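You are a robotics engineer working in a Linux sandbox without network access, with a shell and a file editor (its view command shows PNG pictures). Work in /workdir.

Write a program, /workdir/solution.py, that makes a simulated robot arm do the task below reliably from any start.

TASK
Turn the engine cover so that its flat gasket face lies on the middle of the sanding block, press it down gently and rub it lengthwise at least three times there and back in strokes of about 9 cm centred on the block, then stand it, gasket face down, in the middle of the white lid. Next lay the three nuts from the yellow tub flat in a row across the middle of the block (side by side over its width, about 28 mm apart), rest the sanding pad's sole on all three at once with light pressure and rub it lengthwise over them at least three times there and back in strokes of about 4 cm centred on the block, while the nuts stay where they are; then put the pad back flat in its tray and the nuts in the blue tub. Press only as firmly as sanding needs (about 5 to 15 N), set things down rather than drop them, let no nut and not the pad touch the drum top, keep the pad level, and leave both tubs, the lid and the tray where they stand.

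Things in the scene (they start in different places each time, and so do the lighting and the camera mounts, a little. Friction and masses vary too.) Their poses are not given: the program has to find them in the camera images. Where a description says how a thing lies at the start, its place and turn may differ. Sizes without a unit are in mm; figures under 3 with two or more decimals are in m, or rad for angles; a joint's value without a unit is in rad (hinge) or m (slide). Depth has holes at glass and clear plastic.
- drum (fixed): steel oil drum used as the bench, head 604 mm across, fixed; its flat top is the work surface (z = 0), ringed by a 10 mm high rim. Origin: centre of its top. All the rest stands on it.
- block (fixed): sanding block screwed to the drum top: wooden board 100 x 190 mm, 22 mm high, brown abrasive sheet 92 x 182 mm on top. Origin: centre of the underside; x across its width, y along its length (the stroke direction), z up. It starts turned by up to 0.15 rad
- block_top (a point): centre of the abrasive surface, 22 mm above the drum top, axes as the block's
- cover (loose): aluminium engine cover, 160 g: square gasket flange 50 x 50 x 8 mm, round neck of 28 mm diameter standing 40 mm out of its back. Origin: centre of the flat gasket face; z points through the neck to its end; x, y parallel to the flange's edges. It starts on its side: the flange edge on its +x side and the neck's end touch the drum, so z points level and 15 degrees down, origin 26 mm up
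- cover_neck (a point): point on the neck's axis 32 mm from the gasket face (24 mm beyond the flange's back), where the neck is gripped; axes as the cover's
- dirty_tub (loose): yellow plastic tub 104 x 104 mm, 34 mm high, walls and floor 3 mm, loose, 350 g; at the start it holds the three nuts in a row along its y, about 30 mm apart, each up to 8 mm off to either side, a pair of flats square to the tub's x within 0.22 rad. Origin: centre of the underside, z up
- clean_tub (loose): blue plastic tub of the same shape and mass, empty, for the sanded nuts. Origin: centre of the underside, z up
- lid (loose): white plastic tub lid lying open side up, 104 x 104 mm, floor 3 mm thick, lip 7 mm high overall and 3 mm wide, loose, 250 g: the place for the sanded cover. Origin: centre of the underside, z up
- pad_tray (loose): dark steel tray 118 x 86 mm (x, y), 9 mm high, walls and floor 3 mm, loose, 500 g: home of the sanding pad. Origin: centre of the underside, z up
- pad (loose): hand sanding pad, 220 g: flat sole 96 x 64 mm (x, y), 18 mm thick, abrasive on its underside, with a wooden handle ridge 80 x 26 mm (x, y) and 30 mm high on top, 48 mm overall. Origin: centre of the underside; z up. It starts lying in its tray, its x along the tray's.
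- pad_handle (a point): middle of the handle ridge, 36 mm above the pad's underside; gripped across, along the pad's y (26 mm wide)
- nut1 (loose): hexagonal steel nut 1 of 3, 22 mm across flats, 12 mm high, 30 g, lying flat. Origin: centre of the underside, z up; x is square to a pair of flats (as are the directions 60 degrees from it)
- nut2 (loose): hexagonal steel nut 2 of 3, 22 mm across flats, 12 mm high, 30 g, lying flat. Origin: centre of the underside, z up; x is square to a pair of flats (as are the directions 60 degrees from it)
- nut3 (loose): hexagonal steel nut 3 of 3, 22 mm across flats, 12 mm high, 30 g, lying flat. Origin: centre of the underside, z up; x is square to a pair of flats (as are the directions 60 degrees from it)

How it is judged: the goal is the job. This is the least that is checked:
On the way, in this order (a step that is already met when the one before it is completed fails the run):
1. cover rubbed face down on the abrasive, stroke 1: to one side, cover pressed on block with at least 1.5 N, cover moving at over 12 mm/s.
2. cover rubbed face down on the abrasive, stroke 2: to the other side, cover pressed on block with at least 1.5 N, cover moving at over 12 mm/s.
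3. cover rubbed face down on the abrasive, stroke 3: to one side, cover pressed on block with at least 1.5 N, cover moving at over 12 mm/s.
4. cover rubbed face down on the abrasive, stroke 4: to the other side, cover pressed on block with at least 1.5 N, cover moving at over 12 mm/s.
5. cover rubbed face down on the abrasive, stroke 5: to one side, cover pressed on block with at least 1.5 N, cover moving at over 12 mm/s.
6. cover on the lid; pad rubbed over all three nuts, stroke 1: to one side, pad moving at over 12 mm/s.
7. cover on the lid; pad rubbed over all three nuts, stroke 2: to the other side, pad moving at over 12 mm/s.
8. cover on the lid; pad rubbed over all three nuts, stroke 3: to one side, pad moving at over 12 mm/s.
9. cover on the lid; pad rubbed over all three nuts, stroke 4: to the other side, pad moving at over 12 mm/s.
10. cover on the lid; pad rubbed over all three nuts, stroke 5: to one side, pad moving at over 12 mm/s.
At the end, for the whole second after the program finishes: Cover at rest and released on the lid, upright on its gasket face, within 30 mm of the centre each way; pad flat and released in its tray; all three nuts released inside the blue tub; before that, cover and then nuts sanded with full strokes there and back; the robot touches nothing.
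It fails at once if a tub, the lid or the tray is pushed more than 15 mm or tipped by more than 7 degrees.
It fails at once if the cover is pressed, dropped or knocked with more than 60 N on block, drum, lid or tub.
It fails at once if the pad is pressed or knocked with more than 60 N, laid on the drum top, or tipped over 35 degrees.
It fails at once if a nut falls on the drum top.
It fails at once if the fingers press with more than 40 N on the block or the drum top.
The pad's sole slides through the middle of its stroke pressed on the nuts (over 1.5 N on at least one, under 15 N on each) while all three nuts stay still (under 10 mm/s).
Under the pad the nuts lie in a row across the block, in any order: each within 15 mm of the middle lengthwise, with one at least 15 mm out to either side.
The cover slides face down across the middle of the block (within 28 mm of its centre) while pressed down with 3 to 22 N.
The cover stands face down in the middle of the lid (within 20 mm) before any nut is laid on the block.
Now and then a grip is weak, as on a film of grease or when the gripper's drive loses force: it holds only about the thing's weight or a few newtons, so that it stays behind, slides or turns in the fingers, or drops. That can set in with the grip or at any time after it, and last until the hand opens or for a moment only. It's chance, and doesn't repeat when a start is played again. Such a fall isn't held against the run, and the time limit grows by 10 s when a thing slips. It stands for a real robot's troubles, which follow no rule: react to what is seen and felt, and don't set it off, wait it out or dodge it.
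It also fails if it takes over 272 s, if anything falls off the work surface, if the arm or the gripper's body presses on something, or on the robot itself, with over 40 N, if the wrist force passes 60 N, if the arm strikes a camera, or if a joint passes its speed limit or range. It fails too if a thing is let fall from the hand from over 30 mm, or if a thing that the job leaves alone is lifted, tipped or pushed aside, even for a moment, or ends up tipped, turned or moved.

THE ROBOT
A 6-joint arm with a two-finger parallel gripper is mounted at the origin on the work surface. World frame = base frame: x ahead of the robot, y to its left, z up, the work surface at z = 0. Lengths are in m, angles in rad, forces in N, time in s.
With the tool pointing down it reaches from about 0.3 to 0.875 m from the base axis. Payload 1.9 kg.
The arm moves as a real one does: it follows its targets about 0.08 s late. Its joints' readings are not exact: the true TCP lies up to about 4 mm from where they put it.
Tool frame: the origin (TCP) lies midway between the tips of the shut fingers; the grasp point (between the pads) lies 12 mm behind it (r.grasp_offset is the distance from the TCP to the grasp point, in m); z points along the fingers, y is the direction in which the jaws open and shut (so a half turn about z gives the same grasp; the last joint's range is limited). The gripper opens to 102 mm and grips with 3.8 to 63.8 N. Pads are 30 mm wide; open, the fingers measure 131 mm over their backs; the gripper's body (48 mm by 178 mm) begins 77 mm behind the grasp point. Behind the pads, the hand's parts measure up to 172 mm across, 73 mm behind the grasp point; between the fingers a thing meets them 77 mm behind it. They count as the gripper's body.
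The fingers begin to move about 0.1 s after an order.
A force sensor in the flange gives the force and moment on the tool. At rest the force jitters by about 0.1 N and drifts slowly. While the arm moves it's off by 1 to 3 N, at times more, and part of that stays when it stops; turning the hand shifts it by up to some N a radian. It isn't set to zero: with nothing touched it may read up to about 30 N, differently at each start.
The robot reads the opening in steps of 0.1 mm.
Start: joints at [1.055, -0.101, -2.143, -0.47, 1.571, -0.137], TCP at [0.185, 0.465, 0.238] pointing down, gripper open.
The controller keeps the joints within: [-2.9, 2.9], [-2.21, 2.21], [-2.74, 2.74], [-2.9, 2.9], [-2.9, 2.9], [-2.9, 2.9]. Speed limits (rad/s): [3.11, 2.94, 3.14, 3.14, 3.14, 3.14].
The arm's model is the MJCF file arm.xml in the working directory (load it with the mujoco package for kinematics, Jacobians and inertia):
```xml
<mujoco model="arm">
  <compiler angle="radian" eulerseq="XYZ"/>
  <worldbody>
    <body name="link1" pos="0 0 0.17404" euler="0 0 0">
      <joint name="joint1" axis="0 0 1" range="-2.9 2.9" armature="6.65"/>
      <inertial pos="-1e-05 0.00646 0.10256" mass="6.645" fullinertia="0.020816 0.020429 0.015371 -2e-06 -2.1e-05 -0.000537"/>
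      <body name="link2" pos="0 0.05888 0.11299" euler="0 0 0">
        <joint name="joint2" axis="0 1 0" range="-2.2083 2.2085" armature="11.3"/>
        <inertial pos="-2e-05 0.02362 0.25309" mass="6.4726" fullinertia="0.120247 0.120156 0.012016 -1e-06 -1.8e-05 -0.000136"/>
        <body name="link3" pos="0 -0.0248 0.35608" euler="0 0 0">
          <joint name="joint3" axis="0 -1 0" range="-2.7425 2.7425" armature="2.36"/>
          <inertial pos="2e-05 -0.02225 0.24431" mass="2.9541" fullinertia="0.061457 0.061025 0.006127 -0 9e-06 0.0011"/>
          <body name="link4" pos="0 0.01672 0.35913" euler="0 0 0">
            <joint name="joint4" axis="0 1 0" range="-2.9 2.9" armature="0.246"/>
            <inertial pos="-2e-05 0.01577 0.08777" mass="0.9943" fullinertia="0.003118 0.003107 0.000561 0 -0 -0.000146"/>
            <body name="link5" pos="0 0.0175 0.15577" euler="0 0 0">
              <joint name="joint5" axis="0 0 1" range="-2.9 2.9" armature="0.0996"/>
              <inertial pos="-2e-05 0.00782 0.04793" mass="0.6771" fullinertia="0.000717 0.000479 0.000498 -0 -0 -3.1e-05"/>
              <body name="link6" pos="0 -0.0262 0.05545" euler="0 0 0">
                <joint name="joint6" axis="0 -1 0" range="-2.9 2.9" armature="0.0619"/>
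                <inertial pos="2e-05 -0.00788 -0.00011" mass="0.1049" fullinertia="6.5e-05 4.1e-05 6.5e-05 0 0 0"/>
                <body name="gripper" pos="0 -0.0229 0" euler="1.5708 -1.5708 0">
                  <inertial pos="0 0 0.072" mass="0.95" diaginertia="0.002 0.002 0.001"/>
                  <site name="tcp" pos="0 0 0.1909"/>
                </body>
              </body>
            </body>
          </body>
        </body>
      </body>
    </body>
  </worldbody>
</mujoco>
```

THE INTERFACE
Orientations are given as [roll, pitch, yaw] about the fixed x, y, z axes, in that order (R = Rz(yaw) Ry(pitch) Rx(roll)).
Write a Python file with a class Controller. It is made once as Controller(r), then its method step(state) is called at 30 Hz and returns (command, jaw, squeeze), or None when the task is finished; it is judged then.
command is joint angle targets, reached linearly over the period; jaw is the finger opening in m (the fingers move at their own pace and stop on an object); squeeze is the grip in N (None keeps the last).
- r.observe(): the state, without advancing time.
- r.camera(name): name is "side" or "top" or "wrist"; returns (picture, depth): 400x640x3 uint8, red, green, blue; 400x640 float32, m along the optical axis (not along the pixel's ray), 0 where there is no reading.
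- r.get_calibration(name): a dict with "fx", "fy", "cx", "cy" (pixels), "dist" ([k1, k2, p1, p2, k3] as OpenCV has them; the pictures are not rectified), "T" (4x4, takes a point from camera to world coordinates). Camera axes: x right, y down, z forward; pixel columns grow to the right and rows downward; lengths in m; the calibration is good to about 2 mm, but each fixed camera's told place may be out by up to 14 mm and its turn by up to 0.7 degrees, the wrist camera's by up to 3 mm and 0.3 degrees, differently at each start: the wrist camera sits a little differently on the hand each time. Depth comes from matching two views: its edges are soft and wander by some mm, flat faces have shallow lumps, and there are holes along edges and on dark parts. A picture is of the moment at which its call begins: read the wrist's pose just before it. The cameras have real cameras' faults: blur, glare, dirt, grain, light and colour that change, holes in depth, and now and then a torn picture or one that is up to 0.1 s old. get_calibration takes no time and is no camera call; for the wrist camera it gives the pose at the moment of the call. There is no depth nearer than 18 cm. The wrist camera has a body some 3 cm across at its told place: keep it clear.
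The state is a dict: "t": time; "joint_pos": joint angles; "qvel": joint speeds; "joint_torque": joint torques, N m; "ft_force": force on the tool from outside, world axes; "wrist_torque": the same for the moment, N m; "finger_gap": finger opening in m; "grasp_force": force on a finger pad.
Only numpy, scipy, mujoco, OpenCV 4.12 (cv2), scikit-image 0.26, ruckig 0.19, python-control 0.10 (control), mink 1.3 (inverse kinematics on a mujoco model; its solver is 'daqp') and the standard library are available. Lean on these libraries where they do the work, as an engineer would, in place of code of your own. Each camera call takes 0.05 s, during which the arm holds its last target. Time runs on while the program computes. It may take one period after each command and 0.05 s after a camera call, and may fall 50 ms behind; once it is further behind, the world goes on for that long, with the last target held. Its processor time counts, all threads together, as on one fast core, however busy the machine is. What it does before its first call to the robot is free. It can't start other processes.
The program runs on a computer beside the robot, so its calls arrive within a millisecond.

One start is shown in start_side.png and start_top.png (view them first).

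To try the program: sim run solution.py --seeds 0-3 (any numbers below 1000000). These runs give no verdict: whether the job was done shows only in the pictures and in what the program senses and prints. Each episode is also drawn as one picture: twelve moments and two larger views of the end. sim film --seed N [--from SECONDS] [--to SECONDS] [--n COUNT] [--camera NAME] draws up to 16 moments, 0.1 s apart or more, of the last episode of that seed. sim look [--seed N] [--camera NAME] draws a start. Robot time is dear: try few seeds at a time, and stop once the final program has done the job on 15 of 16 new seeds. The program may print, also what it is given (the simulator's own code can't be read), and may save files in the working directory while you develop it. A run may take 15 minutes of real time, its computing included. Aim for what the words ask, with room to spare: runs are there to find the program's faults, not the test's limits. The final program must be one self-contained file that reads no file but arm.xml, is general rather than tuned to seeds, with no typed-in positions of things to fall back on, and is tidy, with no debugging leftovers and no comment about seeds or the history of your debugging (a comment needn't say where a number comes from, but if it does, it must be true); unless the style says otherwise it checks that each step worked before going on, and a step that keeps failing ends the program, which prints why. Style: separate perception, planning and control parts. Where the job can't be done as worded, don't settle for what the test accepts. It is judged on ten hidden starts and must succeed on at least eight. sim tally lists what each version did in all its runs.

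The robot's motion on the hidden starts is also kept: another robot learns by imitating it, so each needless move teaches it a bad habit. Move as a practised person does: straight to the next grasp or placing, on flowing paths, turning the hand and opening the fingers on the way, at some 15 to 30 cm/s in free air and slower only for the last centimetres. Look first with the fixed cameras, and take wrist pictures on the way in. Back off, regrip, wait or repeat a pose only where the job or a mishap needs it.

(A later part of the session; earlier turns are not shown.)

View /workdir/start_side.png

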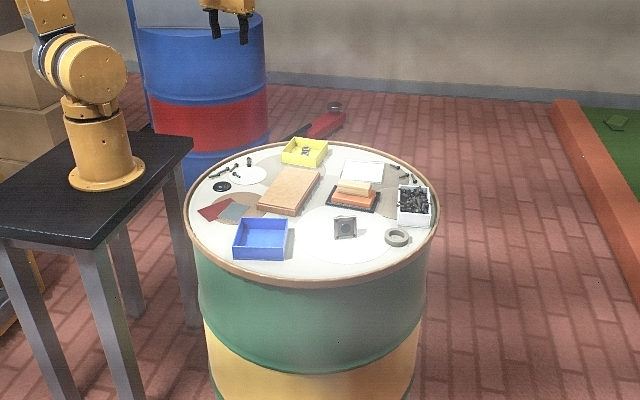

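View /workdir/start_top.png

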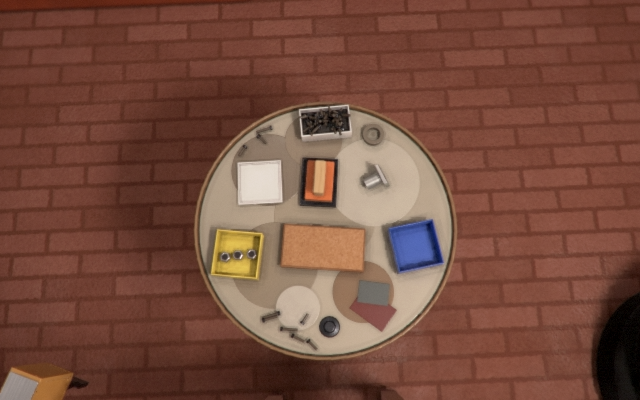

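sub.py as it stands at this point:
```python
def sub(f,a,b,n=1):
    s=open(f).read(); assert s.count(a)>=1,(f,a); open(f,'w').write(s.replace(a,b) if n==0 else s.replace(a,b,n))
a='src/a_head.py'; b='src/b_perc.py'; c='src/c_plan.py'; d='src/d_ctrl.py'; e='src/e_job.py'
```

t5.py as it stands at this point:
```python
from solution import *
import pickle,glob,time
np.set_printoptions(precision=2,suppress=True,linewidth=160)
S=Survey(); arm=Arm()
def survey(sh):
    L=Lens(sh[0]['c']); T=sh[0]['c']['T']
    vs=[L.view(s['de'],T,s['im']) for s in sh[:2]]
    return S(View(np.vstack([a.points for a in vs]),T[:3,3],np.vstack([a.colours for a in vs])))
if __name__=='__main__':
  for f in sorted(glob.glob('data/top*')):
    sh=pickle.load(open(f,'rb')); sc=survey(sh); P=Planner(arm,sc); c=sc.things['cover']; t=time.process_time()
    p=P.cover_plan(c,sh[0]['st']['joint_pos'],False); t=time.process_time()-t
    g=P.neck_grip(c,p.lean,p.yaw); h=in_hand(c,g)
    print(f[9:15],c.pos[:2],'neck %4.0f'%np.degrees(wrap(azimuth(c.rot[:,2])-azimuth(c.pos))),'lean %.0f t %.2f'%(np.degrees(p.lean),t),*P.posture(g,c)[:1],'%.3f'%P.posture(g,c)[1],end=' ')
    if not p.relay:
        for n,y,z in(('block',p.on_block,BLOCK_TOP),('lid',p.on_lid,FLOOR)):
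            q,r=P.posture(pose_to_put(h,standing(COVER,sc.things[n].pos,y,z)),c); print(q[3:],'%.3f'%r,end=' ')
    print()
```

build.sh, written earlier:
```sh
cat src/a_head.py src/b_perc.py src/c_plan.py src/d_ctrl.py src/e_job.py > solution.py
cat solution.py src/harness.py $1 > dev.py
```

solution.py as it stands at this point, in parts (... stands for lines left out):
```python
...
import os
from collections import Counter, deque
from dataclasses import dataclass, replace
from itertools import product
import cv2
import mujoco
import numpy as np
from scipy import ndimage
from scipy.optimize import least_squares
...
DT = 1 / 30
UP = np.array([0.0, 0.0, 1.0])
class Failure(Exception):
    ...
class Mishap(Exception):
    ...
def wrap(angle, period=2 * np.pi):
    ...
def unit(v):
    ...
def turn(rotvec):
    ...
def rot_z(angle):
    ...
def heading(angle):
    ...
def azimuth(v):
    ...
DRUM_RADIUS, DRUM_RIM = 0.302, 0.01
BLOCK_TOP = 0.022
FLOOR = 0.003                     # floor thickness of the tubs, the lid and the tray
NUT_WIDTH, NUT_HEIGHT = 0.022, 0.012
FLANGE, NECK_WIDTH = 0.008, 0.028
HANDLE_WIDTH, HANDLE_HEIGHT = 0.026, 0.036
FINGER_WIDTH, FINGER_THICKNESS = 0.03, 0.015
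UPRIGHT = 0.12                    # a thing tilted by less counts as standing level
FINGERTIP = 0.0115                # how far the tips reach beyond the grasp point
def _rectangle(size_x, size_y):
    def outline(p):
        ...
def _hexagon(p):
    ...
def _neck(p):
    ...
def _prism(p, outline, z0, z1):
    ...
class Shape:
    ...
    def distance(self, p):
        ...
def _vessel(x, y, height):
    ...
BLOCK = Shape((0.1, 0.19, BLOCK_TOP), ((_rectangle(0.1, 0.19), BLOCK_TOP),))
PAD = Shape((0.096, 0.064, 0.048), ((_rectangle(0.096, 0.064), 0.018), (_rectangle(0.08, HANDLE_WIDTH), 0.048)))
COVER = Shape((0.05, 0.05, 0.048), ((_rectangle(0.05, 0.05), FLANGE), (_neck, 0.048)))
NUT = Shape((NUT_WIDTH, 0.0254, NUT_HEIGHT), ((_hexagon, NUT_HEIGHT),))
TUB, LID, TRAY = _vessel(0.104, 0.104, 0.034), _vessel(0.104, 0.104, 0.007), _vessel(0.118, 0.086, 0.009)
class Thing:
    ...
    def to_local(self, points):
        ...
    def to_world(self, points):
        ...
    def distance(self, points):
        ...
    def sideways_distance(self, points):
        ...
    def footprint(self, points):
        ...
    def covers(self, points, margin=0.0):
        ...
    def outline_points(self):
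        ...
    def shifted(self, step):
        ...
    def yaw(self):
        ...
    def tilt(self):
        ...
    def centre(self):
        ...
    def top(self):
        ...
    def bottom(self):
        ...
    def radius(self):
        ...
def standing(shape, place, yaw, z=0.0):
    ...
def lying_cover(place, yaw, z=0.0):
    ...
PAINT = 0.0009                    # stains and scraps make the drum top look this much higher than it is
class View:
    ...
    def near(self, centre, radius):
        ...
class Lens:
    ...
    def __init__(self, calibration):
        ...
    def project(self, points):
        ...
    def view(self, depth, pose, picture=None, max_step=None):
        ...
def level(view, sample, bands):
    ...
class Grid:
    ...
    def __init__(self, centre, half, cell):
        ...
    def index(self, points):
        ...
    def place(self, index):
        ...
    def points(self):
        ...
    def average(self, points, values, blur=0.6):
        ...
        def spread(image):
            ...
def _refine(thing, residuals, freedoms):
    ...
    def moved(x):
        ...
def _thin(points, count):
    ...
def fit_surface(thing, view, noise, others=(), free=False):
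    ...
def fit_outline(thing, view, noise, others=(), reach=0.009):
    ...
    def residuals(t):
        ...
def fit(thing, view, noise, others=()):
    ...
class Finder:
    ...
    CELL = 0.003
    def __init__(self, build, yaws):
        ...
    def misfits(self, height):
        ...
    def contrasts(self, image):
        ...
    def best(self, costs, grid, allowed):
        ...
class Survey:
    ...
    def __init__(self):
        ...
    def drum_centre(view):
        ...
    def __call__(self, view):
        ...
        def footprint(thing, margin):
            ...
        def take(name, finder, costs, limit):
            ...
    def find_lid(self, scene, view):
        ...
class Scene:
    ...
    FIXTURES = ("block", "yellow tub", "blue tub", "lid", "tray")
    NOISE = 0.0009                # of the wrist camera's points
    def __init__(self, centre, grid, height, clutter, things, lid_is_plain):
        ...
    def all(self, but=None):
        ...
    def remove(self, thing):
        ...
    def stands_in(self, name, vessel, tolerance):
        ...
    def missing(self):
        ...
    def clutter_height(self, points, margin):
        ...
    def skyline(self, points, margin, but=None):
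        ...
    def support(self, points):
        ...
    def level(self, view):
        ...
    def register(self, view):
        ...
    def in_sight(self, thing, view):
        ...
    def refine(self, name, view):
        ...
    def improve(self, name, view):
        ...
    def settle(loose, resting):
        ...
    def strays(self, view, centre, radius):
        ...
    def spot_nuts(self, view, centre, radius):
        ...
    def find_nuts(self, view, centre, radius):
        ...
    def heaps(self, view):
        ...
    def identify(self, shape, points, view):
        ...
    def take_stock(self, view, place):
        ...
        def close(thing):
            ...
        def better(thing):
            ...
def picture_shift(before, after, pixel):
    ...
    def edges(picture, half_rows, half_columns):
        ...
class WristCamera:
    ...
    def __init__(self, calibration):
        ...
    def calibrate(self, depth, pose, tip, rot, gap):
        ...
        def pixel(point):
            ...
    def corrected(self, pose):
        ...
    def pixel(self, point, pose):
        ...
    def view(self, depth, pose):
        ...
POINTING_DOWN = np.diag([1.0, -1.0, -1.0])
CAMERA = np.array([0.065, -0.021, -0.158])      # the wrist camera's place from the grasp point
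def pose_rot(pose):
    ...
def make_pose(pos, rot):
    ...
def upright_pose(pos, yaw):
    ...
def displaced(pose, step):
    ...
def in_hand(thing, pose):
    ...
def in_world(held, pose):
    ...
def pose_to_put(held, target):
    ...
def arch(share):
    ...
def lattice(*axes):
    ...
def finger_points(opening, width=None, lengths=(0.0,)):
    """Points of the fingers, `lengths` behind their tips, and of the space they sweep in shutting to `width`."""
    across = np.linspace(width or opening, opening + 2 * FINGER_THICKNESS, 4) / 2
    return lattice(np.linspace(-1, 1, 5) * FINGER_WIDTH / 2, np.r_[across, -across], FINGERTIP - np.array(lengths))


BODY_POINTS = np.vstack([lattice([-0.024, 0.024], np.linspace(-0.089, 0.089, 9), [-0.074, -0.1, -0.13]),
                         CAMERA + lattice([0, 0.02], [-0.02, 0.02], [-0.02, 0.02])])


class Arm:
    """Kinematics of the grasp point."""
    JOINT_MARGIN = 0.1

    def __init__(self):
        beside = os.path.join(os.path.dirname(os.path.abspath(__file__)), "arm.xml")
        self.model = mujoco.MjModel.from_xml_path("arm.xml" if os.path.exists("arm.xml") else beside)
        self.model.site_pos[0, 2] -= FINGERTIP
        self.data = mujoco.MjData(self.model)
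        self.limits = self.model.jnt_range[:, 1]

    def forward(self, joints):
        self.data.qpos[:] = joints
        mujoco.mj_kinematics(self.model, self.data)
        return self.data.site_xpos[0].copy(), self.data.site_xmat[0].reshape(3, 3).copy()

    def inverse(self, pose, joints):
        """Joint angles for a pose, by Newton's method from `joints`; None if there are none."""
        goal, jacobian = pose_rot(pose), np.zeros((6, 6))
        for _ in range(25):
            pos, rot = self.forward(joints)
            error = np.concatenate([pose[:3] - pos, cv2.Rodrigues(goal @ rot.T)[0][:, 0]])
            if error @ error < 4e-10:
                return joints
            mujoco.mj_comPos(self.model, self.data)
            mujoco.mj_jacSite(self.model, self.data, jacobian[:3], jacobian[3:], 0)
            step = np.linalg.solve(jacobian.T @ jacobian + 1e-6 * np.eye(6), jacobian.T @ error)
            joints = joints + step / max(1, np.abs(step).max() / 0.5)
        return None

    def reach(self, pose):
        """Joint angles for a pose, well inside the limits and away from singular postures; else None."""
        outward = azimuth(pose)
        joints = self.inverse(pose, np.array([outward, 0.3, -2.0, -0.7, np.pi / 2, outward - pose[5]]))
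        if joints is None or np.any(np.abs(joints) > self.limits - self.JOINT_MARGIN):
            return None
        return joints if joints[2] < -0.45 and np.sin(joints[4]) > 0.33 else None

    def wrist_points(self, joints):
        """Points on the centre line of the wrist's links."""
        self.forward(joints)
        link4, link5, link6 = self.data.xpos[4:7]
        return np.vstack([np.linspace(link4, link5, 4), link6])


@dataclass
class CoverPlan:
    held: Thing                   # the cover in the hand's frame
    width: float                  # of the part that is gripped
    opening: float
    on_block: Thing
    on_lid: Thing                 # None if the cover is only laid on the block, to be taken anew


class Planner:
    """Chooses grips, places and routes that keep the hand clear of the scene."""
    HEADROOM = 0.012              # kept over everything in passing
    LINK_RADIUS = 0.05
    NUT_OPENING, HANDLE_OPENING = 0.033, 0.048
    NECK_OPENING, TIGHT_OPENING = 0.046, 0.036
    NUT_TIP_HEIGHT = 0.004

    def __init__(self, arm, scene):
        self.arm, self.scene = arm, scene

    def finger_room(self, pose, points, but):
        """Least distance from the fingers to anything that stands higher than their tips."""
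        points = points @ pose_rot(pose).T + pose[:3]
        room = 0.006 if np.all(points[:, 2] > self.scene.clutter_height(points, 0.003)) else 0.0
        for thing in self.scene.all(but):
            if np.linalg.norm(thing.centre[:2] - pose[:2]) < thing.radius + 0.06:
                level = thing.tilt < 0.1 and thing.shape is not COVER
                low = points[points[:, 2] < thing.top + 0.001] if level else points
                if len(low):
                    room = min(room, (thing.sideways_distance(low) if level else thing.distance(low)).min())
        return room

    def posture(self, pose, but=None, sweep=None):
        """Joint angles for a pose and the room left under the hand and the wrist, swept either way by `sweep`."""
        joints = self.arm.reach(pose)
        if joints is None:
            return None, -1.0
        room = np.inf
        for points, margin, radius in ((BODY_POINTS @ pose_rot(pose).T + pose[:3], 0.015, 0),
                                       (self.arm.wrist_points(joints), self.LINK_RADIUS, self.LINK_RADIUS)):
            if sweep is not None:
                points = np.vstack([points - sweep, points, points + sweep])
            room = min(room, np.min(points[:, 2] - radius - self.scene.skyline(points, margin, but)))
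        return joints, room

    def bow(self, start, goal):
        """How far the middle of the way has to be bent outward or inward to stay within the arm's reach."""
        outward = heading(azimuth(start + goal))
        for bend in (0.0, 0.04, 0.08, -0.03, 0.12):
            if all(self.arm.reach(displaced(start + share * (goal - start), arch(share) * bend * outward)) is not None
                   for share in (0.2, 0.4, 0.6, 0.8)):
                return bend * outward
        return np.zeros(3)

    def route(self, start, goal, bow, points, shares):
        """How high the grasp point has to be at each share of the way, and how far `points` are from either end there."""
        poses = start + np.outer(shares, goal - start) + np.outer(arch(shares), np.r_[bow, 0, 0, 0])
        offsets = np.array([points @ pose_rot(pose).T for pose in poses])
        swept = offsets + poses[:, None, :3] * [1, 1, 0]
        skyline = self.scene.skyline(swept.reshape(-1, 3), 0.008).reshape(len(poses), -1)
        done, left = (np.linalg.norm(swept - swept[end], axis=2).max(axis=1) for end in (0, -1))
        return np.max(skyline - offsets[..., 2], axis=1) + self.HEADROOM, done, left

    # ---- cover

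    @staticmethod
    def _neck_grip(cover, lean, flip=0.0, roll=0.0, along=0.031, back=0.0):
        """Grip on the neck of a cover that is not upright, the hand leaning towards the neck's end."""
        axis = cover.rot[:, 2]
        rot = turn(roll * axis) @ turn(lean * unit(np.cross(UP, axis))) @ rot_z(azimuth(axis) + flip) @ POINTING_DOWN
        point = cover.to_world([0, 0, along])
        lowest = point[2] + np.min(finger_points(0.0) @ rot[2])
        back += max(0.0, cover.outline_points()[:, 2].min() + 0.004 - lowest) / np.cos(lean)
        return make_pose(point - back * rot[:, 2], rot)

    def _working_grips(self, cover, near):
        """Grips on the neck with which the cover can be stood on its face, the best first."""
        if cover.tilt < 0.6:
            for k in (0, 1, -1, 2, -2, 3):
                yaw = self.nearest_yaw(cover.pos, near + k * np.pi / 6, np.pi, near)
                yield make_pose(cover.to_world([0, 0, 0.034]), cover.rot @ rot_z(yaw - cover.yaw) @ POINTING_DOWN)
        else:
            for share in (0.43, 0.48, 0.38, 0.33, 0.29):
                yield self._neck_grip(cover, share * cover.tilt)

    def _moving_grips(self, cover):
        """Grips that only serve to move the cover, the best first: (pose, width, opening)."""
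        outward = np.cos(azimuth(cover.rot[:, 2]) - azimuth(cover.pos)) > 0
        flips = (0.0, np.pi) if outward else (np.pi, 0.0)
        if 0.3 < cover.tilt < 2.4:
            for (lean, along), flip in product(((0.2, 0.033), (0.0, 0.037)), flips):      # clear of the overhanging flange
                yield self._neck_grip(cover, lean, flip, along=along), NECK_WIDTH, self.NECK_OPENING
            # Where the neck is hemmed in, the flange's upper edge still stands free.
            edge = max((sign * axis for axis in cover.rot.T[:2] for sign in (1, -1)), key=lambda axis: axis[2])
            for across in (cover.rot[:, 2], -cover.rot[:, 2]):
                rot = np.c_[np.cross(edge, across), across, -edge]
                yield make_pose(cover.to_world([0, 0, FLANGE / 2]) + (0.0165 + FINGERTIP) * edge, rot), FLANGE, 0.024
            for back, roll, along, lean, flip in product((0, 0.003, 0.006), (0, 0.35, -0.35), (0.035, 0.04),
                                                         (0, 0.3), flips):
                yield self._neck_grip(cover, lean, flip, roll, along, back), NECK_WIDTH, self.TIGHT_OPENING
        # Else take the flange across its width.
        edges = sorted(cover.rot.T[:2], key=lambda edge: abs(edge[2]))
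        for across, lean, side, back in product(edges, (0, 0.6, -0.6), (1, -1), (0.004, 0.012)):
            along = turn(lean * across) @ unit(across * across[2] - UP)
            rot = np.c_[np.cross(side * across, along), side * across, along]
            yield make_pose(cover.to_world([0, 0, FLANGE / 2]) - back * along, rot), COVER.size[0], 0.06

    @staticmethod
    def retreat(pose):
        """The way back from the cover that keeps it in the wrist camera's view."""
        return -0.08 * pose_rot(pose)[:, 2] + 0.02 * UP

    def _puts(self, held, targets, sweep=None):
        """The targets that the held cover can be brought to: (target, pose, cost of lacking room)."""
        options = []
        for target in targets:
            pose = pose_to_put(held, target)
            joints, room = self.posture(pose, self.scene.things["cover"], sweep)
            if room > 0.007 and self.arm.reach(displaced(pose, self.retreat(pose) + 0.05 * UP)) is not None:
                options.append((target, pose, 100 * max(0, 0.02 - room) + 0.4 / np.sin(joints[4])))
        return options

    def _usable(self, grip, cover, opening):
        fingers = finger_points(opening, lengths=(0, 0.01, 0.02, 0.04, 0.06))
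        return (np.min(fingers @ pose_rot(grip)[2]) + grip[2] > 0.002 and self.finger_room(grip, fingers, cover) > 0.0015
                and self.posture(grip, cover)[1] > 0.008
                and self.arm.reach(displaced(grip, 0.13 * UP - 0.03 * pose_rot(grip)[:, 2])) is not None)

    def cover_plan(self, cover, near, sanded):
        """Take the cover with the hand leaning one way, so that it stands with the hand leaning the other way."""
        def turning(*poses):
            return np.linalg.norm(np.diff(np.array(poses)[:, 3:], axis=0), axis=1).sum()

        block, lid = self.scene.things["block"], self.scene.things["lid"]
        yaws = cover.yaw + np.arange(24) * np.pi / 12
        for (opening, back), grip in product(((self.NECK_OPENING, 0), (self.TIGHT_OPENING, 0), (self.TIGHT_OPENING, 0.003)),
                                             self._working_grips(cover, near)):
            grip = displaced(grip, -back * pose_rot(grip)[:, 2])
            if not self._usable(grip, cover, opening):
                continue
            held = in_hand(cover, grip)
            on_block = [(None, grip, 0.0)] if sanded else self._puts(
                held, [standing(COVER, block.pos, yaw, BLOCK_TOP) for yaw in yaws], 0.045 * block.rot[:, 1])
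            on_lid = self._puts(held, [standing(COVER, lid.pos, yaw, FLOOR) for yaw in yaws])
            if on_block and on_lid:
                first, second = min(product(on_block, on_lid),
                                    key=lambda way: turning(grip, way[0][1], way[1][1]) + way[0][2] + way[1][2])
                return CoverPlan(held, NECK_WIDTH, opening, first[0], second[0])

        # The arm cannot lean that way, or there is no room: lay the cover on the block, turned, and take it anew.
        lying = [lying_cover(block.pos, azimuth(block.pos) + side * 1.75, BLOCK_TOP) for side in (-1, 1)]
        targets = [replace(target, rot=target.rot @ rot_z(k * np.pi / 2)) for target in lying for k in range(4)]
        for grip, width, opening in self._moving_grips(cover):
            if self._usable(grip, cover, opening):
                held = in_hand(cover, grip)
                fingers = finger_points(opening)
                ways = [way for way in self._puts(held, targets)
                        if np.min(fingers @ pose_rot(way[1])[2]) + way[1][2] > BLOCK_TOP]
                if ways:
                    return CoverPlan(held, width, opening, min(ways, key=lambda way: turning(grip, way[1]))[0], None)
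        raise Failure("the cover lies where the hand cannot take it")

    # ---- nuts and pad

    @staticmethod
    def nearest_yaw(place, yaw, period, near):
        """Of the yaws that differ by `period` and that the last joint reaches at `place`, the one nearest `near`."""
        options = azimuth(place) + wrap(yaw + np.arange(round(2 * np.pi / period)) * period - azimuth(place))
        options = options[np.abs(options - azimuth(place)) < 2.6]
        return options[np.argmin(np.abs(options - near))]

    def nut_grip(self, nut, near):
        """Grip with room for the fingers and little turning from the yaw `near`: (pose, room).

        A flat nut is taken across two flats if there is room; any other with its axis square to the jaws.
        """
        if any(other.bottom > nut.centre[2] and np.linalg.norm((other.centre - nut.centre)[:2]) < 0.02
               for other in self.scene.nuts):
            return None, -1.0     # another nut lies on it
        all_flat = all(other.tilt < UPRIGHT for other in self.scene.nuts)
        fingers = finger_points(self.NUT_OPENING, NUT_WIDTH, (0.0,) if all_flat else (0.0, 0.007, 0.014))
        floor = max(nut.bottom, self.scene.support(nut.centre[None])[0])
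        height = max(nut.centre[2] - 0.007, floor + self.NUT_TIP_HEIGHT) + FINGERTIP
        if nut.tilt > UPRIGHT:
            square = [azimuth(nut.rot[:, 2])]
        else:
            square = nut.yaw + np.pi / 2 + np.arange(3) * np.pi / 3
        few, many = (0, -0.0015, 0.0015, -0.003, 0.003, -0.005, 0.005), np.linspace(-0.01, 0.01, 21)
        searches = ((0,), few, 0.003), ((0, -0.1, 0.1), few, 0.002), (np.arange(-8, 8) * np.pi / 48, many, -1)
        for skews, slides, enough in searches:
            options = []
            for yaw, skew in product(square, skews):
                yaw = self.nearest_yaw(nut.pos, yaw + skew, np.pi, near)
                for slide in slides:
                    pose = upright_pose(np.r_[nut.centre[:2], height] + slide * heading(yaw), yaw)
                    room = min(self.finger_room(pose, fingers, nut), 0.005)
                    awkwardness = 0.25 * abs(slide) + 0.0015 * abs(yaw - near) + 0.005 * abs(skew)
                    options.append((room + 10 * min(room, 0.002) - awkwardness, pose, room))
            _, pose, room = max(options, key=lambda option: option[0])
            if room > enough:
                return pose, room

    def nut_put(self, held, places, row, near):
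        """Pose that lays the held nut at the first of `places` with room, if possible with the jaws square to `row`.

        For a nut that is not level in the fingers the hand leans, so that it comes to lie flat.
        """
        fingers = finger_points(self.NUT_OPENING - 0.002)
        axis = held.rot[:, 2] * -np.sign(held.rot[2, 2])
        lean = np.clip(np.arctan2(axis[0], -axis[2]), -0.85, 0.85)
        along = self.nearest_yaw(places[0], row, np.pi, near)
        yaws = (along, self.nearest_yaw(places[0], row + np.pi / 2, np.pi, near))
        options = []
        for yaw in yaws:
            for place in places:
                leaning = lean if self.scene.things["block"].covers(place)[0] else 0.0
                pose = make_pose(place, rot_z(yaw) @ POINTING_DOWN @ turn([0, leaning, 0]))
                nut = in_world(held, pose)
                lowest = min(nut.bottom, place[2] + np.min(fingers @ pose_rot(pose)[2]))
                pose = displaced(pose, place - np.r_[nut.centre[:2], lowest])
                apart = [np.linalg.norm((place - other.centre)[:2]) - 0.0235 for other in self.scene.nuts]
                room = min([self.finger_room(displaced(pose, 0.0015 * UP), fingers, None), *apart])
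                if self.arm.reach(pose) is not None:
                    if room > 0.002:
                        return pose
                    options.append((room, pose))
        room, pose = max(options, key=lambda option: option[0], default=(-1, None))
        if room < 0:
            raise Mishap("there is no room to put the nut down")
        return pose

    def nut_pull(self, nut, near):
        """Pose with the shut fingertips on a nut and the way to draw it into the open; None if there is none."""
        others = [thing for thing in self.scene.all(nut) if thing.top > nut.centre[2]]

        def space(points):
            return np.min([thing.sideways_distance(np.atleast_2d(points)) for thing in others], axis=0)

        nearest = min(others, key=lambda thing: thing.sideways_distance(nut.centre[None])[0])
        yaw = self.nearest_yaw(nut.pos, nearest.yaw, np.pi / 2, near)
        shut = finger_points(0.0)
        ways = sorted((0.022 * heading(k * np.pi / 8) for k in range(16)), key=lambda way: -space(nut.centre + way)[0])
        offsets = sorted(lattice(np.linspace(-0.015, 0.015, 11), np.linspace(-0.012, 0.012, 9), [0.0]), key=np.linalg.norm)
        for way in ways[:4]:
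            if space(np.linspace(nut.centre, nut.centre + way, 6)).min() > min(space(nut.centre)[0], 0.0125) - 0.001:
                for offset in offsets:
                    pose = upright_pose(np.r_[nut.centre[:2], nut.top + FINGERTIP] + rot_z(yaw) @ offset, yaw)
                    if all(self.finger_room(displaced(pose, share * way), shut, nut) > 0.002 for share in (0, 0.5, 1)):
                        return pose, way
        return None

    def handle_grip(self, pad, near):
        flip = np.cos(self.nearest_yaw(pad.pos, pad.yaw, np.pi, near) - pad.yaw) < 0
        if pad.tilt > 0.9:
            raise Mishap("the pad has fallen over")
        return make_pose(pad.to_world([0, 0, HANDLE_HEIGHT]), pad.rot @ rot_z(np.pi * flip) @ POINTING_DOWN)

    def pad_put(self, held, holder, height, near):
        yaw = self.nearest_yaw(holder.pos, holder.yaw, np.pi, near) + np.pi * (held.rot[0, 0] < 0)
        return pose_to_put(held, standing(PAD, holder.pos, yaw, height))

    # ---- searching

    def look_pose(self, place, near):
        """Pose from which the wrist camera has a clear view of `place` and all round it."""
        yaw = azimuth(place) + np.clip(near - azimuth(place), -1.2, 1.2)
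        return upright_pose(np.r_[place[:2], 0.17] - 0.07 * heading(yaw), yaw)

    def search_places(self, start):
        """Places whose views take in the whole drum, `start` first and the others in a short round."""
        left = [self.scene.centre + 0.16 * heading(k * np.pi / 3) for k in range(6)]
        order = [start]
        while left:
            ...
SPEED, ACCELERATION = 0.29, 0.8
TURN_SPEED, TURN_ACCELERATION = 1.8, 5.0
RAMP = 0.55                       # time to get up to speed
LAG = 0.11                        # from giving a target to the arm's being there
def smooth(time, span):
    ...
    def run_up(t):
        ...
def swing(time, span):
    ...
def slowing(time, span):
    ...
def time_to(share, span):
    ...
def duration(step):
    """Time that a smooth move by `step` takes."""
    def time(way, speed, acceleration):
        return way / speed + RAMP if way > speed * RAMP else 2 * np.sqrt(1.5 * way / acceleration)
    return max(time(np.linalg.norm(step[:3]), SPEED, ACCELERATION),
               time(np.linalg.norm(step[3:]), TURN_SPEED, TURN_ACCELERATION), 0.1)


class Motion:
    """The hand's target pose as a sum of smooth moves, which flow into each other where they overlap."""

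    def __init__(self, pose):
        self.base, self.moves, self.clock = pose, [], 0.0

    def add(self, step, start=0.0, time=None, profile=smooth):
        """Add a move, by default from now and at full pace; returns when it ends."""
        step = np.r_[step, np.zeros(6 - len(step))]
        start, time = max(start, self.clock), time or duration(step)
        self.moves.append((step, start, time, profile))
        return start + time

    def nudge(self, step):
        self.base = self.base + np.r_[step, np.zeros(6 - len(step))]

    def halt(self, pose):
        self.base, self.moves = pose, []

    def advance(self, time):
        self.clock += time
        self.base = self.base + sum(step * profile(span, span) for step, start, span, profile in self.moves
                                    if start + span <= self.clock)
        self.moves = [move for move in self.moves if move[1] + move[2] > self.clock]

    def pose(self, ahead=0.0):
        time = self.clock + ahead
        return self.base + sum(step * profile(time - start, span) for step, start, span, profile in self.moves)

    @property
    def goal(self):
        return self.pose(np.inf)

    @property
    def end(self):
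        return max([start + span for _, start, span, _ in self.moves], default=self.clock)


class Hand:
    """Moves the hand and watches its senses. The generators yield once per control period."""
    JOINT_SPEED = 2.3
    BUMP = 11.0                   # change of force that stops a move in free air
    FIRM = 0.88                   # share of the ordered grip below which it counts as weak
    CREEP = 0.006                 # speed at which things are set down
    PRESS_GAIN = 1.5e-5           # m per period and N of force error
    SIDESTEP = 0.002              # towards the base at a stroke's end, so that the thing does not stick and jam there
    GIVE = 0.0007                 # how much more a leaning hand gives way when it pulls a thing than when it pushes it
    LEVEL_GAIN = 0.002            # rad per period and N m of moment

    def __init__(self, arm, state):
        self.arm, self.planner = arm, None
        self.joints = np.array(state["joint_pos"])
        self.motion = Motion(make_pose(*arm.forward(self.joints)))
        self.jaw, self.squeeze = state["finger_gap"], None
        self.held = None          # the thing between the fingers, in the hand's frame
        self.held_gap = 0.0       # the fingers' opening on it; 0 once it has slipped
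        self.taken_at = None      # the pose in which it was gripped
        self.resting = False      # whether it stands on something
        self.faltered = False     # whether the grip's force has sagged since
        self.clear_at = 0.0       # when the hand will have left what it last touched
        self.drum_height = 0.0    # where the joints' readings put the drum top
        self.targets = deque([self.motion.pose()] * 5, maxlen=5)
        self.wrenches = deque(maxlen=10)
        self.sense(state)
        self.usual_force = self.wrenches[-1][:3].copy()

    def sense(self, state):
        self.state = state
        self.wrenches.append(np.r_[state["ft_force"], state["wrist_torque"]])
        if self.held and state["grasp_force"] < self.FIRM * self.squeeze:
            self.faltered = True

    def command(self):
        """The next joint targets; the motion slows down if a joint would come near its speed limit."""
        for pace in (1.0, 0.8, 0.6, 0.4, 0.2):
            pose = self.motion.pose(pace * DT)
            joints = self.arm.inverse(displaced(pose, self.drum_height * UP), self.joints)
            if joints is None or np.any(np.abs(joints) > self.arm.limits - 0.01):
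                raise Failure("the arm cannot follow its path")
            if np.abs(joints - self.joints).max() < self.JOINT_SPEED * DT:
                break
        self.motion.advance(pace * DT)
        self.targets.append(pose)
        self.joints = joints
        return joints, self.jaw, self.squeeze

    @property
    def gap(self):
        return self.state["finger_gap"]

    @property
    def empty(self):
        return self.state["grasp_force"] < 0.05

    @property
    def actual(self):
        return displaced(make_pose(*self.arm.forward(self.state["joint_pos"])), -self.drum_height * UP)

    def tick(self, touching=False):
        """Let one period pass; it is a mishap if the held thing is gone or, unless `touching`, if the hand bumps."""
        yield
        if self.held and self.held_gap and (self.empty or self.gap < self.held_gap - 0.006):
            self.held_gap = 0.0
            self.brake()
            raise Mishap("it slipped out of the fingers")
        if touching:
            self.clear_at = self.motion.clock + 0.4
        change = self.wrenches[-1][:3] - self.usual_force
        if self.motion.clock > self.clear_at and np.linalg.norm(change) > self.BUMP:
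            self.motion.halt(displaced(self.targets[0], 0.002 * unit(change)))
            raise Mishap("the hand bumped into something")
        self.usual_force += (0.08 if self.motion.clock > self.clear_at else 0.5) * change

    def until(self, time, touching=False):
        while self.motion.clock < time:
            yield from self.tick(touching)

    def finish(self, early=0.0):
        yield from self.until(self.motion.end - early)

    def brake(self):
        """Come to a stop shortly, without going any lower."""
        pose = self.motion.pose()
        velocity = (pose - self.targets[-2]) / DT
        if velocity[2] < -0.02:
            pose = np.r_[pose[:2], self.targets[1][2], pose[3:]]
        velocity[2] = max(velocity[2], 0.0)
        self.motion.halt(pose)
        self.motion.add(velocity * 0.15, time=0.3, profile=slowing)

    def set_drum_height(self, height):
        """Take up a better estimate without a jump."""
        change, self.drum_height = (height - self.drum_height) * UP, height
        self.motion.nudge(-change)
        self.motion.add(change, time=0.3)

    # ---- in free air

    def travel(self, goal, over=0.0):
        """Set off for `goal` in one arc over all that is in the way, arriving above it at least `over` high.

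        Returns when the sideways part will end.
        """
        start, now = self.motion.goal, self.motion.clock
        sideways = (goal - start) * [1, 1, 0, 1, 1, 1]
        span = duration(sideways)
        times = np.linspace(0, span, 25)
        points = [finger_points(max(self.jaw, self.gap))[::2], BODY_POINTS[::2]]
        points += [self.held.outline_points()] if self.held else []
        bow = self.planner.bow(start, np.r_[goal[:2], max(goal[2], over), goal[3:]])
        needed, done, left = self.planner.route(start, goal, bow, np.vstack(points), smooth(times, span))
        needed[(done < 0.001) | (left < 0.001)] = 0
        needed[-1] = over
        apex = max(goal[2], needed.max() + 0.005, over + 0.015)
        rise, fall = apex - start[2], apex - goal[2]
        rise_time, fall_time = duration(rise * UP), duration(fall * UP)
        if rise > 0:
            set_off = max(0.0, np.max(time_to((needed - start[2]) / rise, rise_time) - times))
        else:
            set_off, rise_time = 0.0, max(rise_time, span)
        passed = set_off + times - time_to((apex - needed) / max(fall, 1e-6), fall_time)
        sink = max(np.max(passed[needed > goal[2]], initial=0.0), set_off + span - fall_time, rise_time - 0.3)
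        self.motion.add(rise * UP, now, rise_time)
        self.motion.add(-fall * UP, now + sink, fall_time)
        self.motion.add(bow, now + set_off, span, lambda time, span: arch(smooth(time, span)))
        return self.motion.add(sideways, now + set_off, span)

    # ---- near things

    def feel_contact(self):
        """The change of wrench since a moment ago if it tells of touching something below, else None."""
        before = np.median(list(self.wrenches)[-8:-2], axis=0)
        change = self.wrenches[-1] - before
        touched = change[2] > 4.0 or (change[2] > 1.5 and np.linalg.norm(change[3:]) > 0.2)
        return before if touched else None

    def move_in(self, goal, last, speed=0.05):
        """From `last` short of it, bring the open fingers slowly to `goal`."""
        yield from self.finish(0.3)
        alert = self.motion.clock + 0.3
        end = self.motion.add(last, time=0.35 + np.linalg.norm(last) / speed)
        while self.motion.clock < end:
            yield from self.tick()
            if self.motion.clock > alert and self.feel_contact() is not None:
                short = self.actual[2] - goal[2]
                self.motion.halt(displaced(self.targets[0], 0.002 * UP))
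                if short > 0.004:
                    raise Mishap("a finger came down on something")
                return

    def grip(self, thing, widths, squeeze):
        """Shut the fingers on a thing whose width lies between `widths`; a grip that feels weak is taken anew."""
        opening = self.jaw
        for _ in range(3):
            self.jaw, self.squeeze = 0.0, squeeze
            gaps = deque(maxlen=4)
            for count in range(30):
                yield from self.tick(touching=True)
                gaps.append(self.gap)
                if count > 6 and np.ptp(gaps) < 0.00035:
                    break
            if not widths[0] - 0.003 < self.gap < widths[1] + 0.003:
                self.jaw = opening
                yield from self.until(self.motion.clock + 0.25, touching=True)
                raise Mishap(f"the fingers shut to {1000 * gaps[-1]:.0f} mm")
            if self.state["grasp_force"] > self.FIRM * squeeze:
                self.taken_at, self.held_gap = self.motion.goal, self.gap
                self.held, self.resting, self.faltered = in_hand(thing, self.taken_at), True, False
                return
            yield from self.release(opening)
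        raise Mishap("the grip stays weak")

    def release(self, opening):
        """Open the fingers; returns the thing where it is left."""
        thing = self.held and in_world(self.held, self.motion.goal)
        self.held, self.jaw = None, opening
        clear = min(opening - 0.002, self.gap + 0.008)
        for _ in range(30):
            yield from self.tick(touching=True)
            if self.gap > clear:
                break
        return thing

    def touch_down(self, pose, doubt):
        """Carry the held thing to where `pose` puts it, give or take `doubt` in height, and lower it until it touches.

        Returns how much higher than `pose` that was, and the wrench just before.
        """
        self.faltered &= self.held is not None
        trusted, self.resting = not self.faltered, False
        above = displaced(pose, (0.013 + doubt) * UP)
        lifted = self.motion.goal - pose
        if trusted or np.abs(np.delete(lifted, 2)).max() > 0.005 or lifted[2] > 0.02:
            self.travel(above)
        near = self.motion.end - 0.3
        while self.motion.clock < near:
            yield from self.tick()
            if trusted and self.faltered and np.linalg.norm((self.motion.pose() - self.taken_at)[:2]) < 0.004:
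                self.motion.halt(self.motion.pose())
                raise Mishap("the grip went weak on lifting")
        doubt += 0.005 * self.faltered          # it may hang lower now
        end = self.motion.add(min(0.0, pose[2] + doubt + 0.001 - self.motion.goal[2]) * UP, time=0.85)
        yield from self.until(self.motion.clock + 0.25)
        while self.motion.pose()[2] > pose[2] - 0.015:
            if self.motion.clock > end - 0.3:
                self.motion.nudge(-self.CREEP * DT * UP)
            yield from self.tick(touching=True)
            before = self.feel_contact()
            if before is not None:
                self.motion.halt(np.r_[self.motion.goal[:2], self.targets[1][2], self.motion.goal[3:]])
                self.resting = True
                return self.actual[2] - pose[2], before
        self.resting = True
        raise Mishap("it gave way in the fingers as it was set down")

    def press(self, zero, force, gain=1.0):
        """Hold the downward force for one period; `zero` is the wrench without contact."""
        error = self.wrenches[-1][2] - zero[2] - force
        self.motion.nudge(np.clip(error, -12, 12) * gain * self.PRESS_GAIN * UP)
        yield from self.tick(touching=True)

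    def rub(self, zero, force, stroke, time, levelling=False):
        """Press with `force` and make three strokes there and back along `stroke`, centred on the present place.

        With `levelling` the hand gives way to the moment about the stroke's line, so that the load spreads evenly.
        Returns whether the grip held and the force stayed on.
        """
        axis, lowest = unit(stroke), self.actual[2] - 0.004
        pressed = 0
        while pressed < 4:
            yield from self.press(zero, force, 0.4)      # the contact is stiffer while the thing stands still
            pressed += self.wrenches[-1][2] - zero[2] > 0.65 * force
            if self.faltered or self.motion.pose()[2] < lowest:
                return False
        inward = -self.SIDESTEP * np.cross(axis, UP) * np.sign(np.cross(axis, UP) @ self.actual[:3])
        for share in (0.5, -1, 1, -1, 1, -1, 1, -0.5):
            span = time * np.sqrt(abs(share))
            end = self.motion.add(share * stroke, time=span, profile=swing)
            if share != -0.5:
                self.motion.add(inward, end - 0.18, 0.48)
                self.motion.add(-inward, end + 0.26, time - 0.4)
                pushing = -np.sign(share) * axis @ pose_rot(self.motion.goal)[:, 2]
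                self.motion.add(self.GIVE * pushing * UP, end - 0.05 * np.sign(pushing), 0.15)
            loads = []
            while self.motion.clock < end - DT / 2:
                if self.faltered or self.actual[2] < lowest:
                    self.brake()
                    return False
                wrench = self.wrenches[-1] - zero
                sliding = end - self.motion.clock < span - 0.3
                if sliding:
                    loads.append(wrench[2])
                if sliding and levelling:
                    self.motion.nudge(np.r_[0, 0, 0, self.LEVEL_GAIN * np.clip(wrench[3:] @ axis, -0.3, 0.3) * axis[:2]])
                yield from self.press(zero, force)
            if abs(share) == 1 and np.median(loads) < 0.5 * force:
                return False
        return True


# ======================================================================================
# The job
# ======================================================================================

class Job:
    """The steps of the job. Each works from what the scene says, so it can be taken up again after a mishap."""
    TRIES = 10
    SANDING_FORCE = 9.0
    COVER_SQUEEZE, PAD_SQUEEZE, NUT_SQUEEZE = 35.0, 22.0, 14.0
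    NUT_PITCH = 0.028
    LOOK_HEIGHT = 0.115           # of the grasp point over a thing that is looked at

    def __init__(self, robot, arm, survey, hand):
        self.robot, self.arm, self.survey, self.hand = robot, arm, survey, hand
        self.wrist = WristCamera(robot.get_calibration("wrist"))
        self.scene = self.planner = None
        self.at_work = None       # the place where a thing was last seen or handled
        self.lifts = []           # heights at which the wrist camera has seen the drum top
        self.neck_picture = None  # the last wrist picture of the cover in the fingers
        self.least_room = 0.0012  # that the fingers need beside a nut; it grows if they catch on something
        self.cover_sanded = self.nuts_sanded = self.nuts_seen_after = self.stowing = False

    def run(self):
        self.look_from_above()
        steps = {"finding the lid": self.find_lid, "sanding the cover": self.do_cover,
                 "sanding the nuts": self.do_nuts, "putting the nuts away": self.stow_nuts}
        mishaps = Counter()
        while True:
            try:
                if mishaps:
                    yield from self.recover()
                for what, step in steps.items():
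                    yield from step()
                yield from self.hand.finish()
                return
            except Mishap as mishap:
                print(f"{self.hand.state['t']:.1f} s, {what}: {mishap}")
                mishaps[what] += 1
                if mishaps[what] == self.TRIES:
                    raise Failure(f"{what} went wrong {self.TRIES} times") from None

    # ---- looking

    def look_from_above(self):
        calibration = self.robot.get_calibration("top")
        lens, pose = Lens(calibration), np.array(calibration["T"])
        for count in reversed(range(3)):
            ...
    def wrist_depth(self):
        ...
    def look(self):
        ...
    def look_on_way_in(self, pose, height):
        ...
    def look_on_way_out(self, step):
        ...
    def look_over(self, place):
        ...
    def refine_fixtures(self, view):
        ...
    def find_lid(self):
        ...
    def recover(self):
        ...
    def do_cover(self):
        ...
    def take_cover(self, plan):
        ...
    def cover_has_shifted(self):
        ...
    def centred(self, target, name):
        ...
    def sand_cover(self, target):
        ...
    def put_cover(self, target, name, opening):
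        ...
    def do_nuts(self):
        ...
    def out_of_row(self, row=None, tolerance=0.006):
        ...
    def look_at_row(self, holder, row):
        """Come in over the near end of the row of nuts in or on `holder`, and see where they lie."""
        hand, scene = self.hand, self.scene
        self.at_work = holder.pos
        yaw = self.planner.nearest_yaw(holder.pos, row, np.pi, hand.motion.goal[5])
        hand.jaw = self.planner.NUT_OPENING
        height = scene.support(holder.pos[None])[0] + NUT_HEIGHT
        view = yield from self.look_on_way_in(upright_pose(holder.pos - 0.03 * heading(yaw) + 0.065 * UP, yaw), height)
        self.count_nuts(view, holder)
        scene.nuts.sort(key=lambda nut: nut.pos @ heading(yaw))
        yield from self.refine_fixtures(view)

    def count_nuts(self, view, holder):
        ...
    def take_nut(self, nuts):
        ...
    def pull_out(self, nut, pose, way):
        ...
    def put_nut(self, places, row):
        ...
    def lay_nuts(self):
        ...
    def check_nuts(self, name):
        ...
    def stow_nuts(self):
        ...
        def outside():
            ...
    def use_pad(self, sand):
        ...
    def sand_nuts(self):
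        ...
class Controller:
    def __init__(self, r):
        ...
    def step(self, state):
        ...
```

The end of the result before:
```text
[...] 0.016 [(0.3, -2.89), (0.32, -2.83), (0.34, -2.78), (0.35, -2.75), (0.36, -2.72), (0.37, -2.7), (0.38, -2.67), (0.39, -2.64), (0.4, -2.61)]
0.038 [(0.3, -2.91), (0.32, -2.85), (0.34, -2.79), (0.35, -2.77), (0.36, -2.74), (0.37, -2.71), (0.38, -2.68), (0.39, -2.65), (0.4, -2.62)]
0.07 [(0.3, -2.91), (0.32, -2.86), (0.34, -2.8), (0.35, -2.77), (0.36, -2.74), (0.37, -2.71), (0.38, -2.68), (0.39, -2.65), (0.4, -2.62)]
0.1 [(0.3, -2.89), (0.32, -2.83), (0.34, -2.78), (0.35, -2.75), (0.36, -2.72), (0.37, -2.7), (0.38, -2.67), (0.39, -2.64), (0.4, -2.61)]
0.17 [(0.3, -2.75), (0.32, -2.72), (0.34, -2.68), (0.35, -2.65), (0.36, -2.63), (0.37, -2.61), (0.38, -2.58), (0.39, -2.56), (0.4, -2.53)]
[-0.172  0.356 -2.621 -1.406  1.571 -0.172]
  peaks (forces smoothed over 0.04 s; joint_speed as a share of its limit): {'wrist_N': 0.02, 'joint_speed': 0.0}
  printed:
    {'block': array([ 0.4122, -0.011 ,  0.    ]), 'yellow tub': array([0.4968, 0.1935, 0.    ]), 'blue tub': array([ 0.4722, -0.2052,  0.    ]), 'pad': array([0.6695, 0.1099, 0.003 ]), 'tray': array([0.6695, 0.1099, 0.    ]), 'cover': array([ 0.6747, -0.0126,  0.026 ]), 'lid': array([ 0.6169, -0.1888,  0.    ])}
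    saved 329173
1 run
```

```bash
cd /workdir && python - <<'E'
from sub import *
sub(c,"    JOINT_MARGIN = 0.1\n","    MARGIN, TIGHT_MARGIN = 0.1, 0.035      # kept from the joints' limits\n")
sub(c,"    def reach(self, pose):","    def reach(self, pose, margin=MARGIN):")
sub(c,"self.limits - self.JOINT_MARGIN","self.limits - margin")
sub(c,'''        outward = heading(azimuth(start + goal))
''','''        outward = heading(azimuth(start + goal))
        margin = Arm.TIGHT_MARGIN if self.arm.reach(start) is None or self.arm.reach(goal) is None else Arm.MARGIN
''')
sub(c,"arch(share) * bend * outward)) is not None","arch(share) * bend * outward), margin) is not None")
sub(c,'''                if self.arm.reach(pose) is not None:
''','''                if self.arm.reach(pose, Arm.TIGHT_MARGIN) is not None:
''')
sub(c,'''            if room > 0.007 and self.arm.reach(displaced(pose, self.retreat(pose) + 0.05 * UP)) is not None:
''','''            steps = [self.retreat(pose) + 0.05 * UP] + ([] if sweep is None else [sweep, -sweep])
            if room > 0.007 and all(self.arm.reach(displaced(pose, step)) is not None for step in steps):
''')
sub(c,'''    NUT_TIP_HEIGHT = 0.004
''','''    NUT_TIP_HEIGHT = 0.004
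    NEAREST = 0.38                # the elbow lets the upright hand come hardly nearer to the base
''')
sub(c,'''    def look_pose(self, place, near):
        """Pose from which the wrist camera has a clear view of `place` and all round it."""
        yaw = azimuth(place) + np.clip(near - azimuth(place), -1.2, 1.2)
        return upright_pose(np.r_[place[:2], 0.17] - 0.07 * heading(yaw), yaw)
''','''    def behind(self, place, yaw, distance, height):
        """Upright pose `distance` behind a place, or as near to that as the arm gets."""
        spot = (place - distance * heading(yaw))[:2]
        return upright_pose(np.r_[spot * max(1, self.NEAREST / np.linalg.norm(spot)), height], yaw)

    def look_pose(self, place, near):
        """Pose from which the wrist camera has a clear view of `place` and all round it."""
        return self.behind(place, azimuth(place) + np.clip(near - azimuth(place), -1.2, 1.2), 0.07, 0.17)
''')
sub(c,"    # ---- searching","    # ---- looking")
sub(e,"upright_pose(holder.pos - 0.03 * heading(yaw) + 0.065 * UP, yaw)","self.planner.behind(holder.pos, yaw, 0.03, 0.065)")
E
sh build.sh; python -m pyflakes solution.py; cat > t20.py <<'E'
from solution import *
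from t5 import survey,arm
import glob,pickle
np.set_printoptions(precision=3,suppress=True,linewidth=170)
from multiprocessing import Pool
def case(a):
    f,r=a; sh=pickle.load(open(f,'rb')); sh=sh[0] if isinstance(sh,tuple) else sh; sc=survey(sh); P=Planner(arm,sc)
    b=sc.things['block']; b=sc.things['block']=b.shifted(b.pos*(r/np.linalg.norm(b.pos)-1)); st=dict(sh[0]['st']); h=Hand(arm,st); h.planner=P; h.jaw=st['finger_gap']=.033
    q=[0]; bows=[]; ob=P.bow
    def bow(s,g): v=ob(s,g); bows.append((name,round(float(np.linalg.norm(v)),2))) if v.any() else 0; return v
    P.bow=bow
    def go(p,**k):
        h.travel(p,**k)
        while h.motion.moves: h.command(); q[0]=min(q[0],h.joints[2])
    try:
        name='cover'; p=P.cover_plan(sc.things['cover'],h.motion.goal[5],False); 
        if p.on_lid is None: p=P.cover_plan(p.on_block,h.motion.goal[5],False)
        sc.things['cover']=p.on_lid; t=sc.things['yellow tub']; row=P.nearest_yaw(b.pos,b.yaw,np.pi,0)
        for k in (1,0,-1):
            name='tub'; n=standing(NUT,t.pos,t.yaw,FLOOR); g,_=P.nut_grip(n,row); g=displaced(g,-.005*heading(g[5])); go(g); held=in_hand(n,g)
            name='put'; pl=b.pos+BLOCK_TOP*UP+k*.028*heading(row); pose=P.nut_put(held,[pl+s*heading(row) for s in (0,.002,-.002)],row,g[5]); go(displaced(pose,.014*UP)); sc.nuts.append(in_world(held,pose))
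        name='look'; go(P.look_pose(pl,row)); name='back'; go(P.nut_grip(sc.nuts[-1],row)[0])
        name='pad'; g=P.handle_grip(sc.things['pad'],row); go(g); name='padput'; go(P.pad_put(in_hand(sc.things['pad'],g),b,.034,g[5])); name='tray'; go(g)
        name='row'; go(P.behind(b.pos,row,.03,.065),over=.15); name='take'; go(P.nut_grip(sc.nuts[-1],row)[0]); name='blue'; go(upright_pose(sc.things['blue tub'].pos+.02*UP,0))
        name='search'
        for s in P.search_places(pl): go(P.look_pose(s,h.motion.goal[5]))
        return r,'ok',round(float(q[0]),3),bows
    except (Failure,Mishap) as ex: return r,name,str(ex),f
with Pool(4) as p: R=p.map(case,[(f,r) for f in sorted(glob.glob('data/top*'))[:10]+['data/run_329173.pkl'] for r in (.40,.41,.43)])
for r in sorted(R,key=lambda r:r[0]): print(r)
E
OMP_NUM_THREADS=1 python t20.py; OMP_NUM_THREADS=1 python t9.py | cut -c1-200
```

```text
(0.4, 'put', 'there is no room to put the nut down', 'data/top_311183.pkl')
(0.4, 'put', 'there is no room to put the nut down', 'data/top_314636.pkl')
(0.4, 'put', 'there is no room to put the nut down', 'data/top_317079.pkl')
(0.4, 'put', 'there is no room to put the nut down', 'data/top_317231.pkl')
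(0.4, 'put', 'there is no room to put the nut down', 'data/top_323845.pkl')
(0.4, 'put', 'there is no room to put the nut down', 'data/top_326203.pkl')
(0.4, 'put', 'there is no room to put the nut down', 'data/top_327409.pkl')
(0.4, 'put', 'there is no room to put the nut down', 'data/top_330287.pkl')
(0.4, 'put', 'there is no room to put the nut down', 'data/top_333624.pkl')
(0.4, 'put', 'there is no room to put the nut down', 'data/top_334906.pkl')
(0.4, 'put', 'there is no room to put the nut down', 'data/run_329173.pkl')
(0.41, 'ok', -2.691, [])
(0.41, 'ok', -2.691, [])
(0.41, 'ok', -2.688, [('search', 0.04)])
(0.41, 'ok', -2.691, [('tub', 0.04)])
(0.41, 'ok', -2.69, [])
(0.41, 'ok', -2.691, [])
(0.41, 'ok', -2.691, [('tub', 0.04)])
(0.41, 'ok', -2.691, [('tub', 0.04)])
(0.41, 'ok', -2.691, [('tub', 0.04)])
(0.41, 'ok', -2.69, [])
(0.41, 'ok', -2.691, [])
(0.43, 'ok', -2.672, [])
(0.43, 'ok', -2.668, [])
(0.43, 'ok', -2.663, [('search', 0.04)])
(0.43, 'ok', -2.672, [('tub', 0.04)])
(0.43, 'ok', -2.666, [])
(0.43, 'ok', -2.669, [])
(0.43, 'ok', -2.669, [('tub', 0.04)])
(0.43, 'ok', -2.669, [('tub', 0.04)])
(0.43, 'ok', -2.67, [('tub', 0.04)])
(0.43, 'ok', -2.668, [])
(0.43, 'ok', -2.67, [])
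468 468 relay 0.22008547008547008 time [14.17 19.74]
body [(np.float64(8.9), 'in'), (np.float64(8.9), 'in'), (np.float64(8.9), 'in'), (np.float64(8.9), 'in'), (np.float64(8.9), 'in'), (np.float64(8.9), 'in'), (np.float64(8.9), 'in'), (np.float64(8.9), '
link [(np.float64(2.5), 'rub'), (np.float64(3.8), 'out'), (np.float64(8.7), 'in'), (np.float64(8.9), 'in'), (np.float64(10.6), 'in'), (np.float64(10.9), 'in'), (np.float64(11.1), 'in'), (np.float64(11
cover [(np.float64(0.1), 'block'), (np.float64(0.1), 'block'), (np.float64(0.1), 'block'), (np.float64(0.1), 'block'), (np.float64(0.1), 'block'), (np.float64(0.1), 'block'), (np.float64(0.1), 'block'
v [2.14 2.29 2.3 ] j6 2.799996415183466
```

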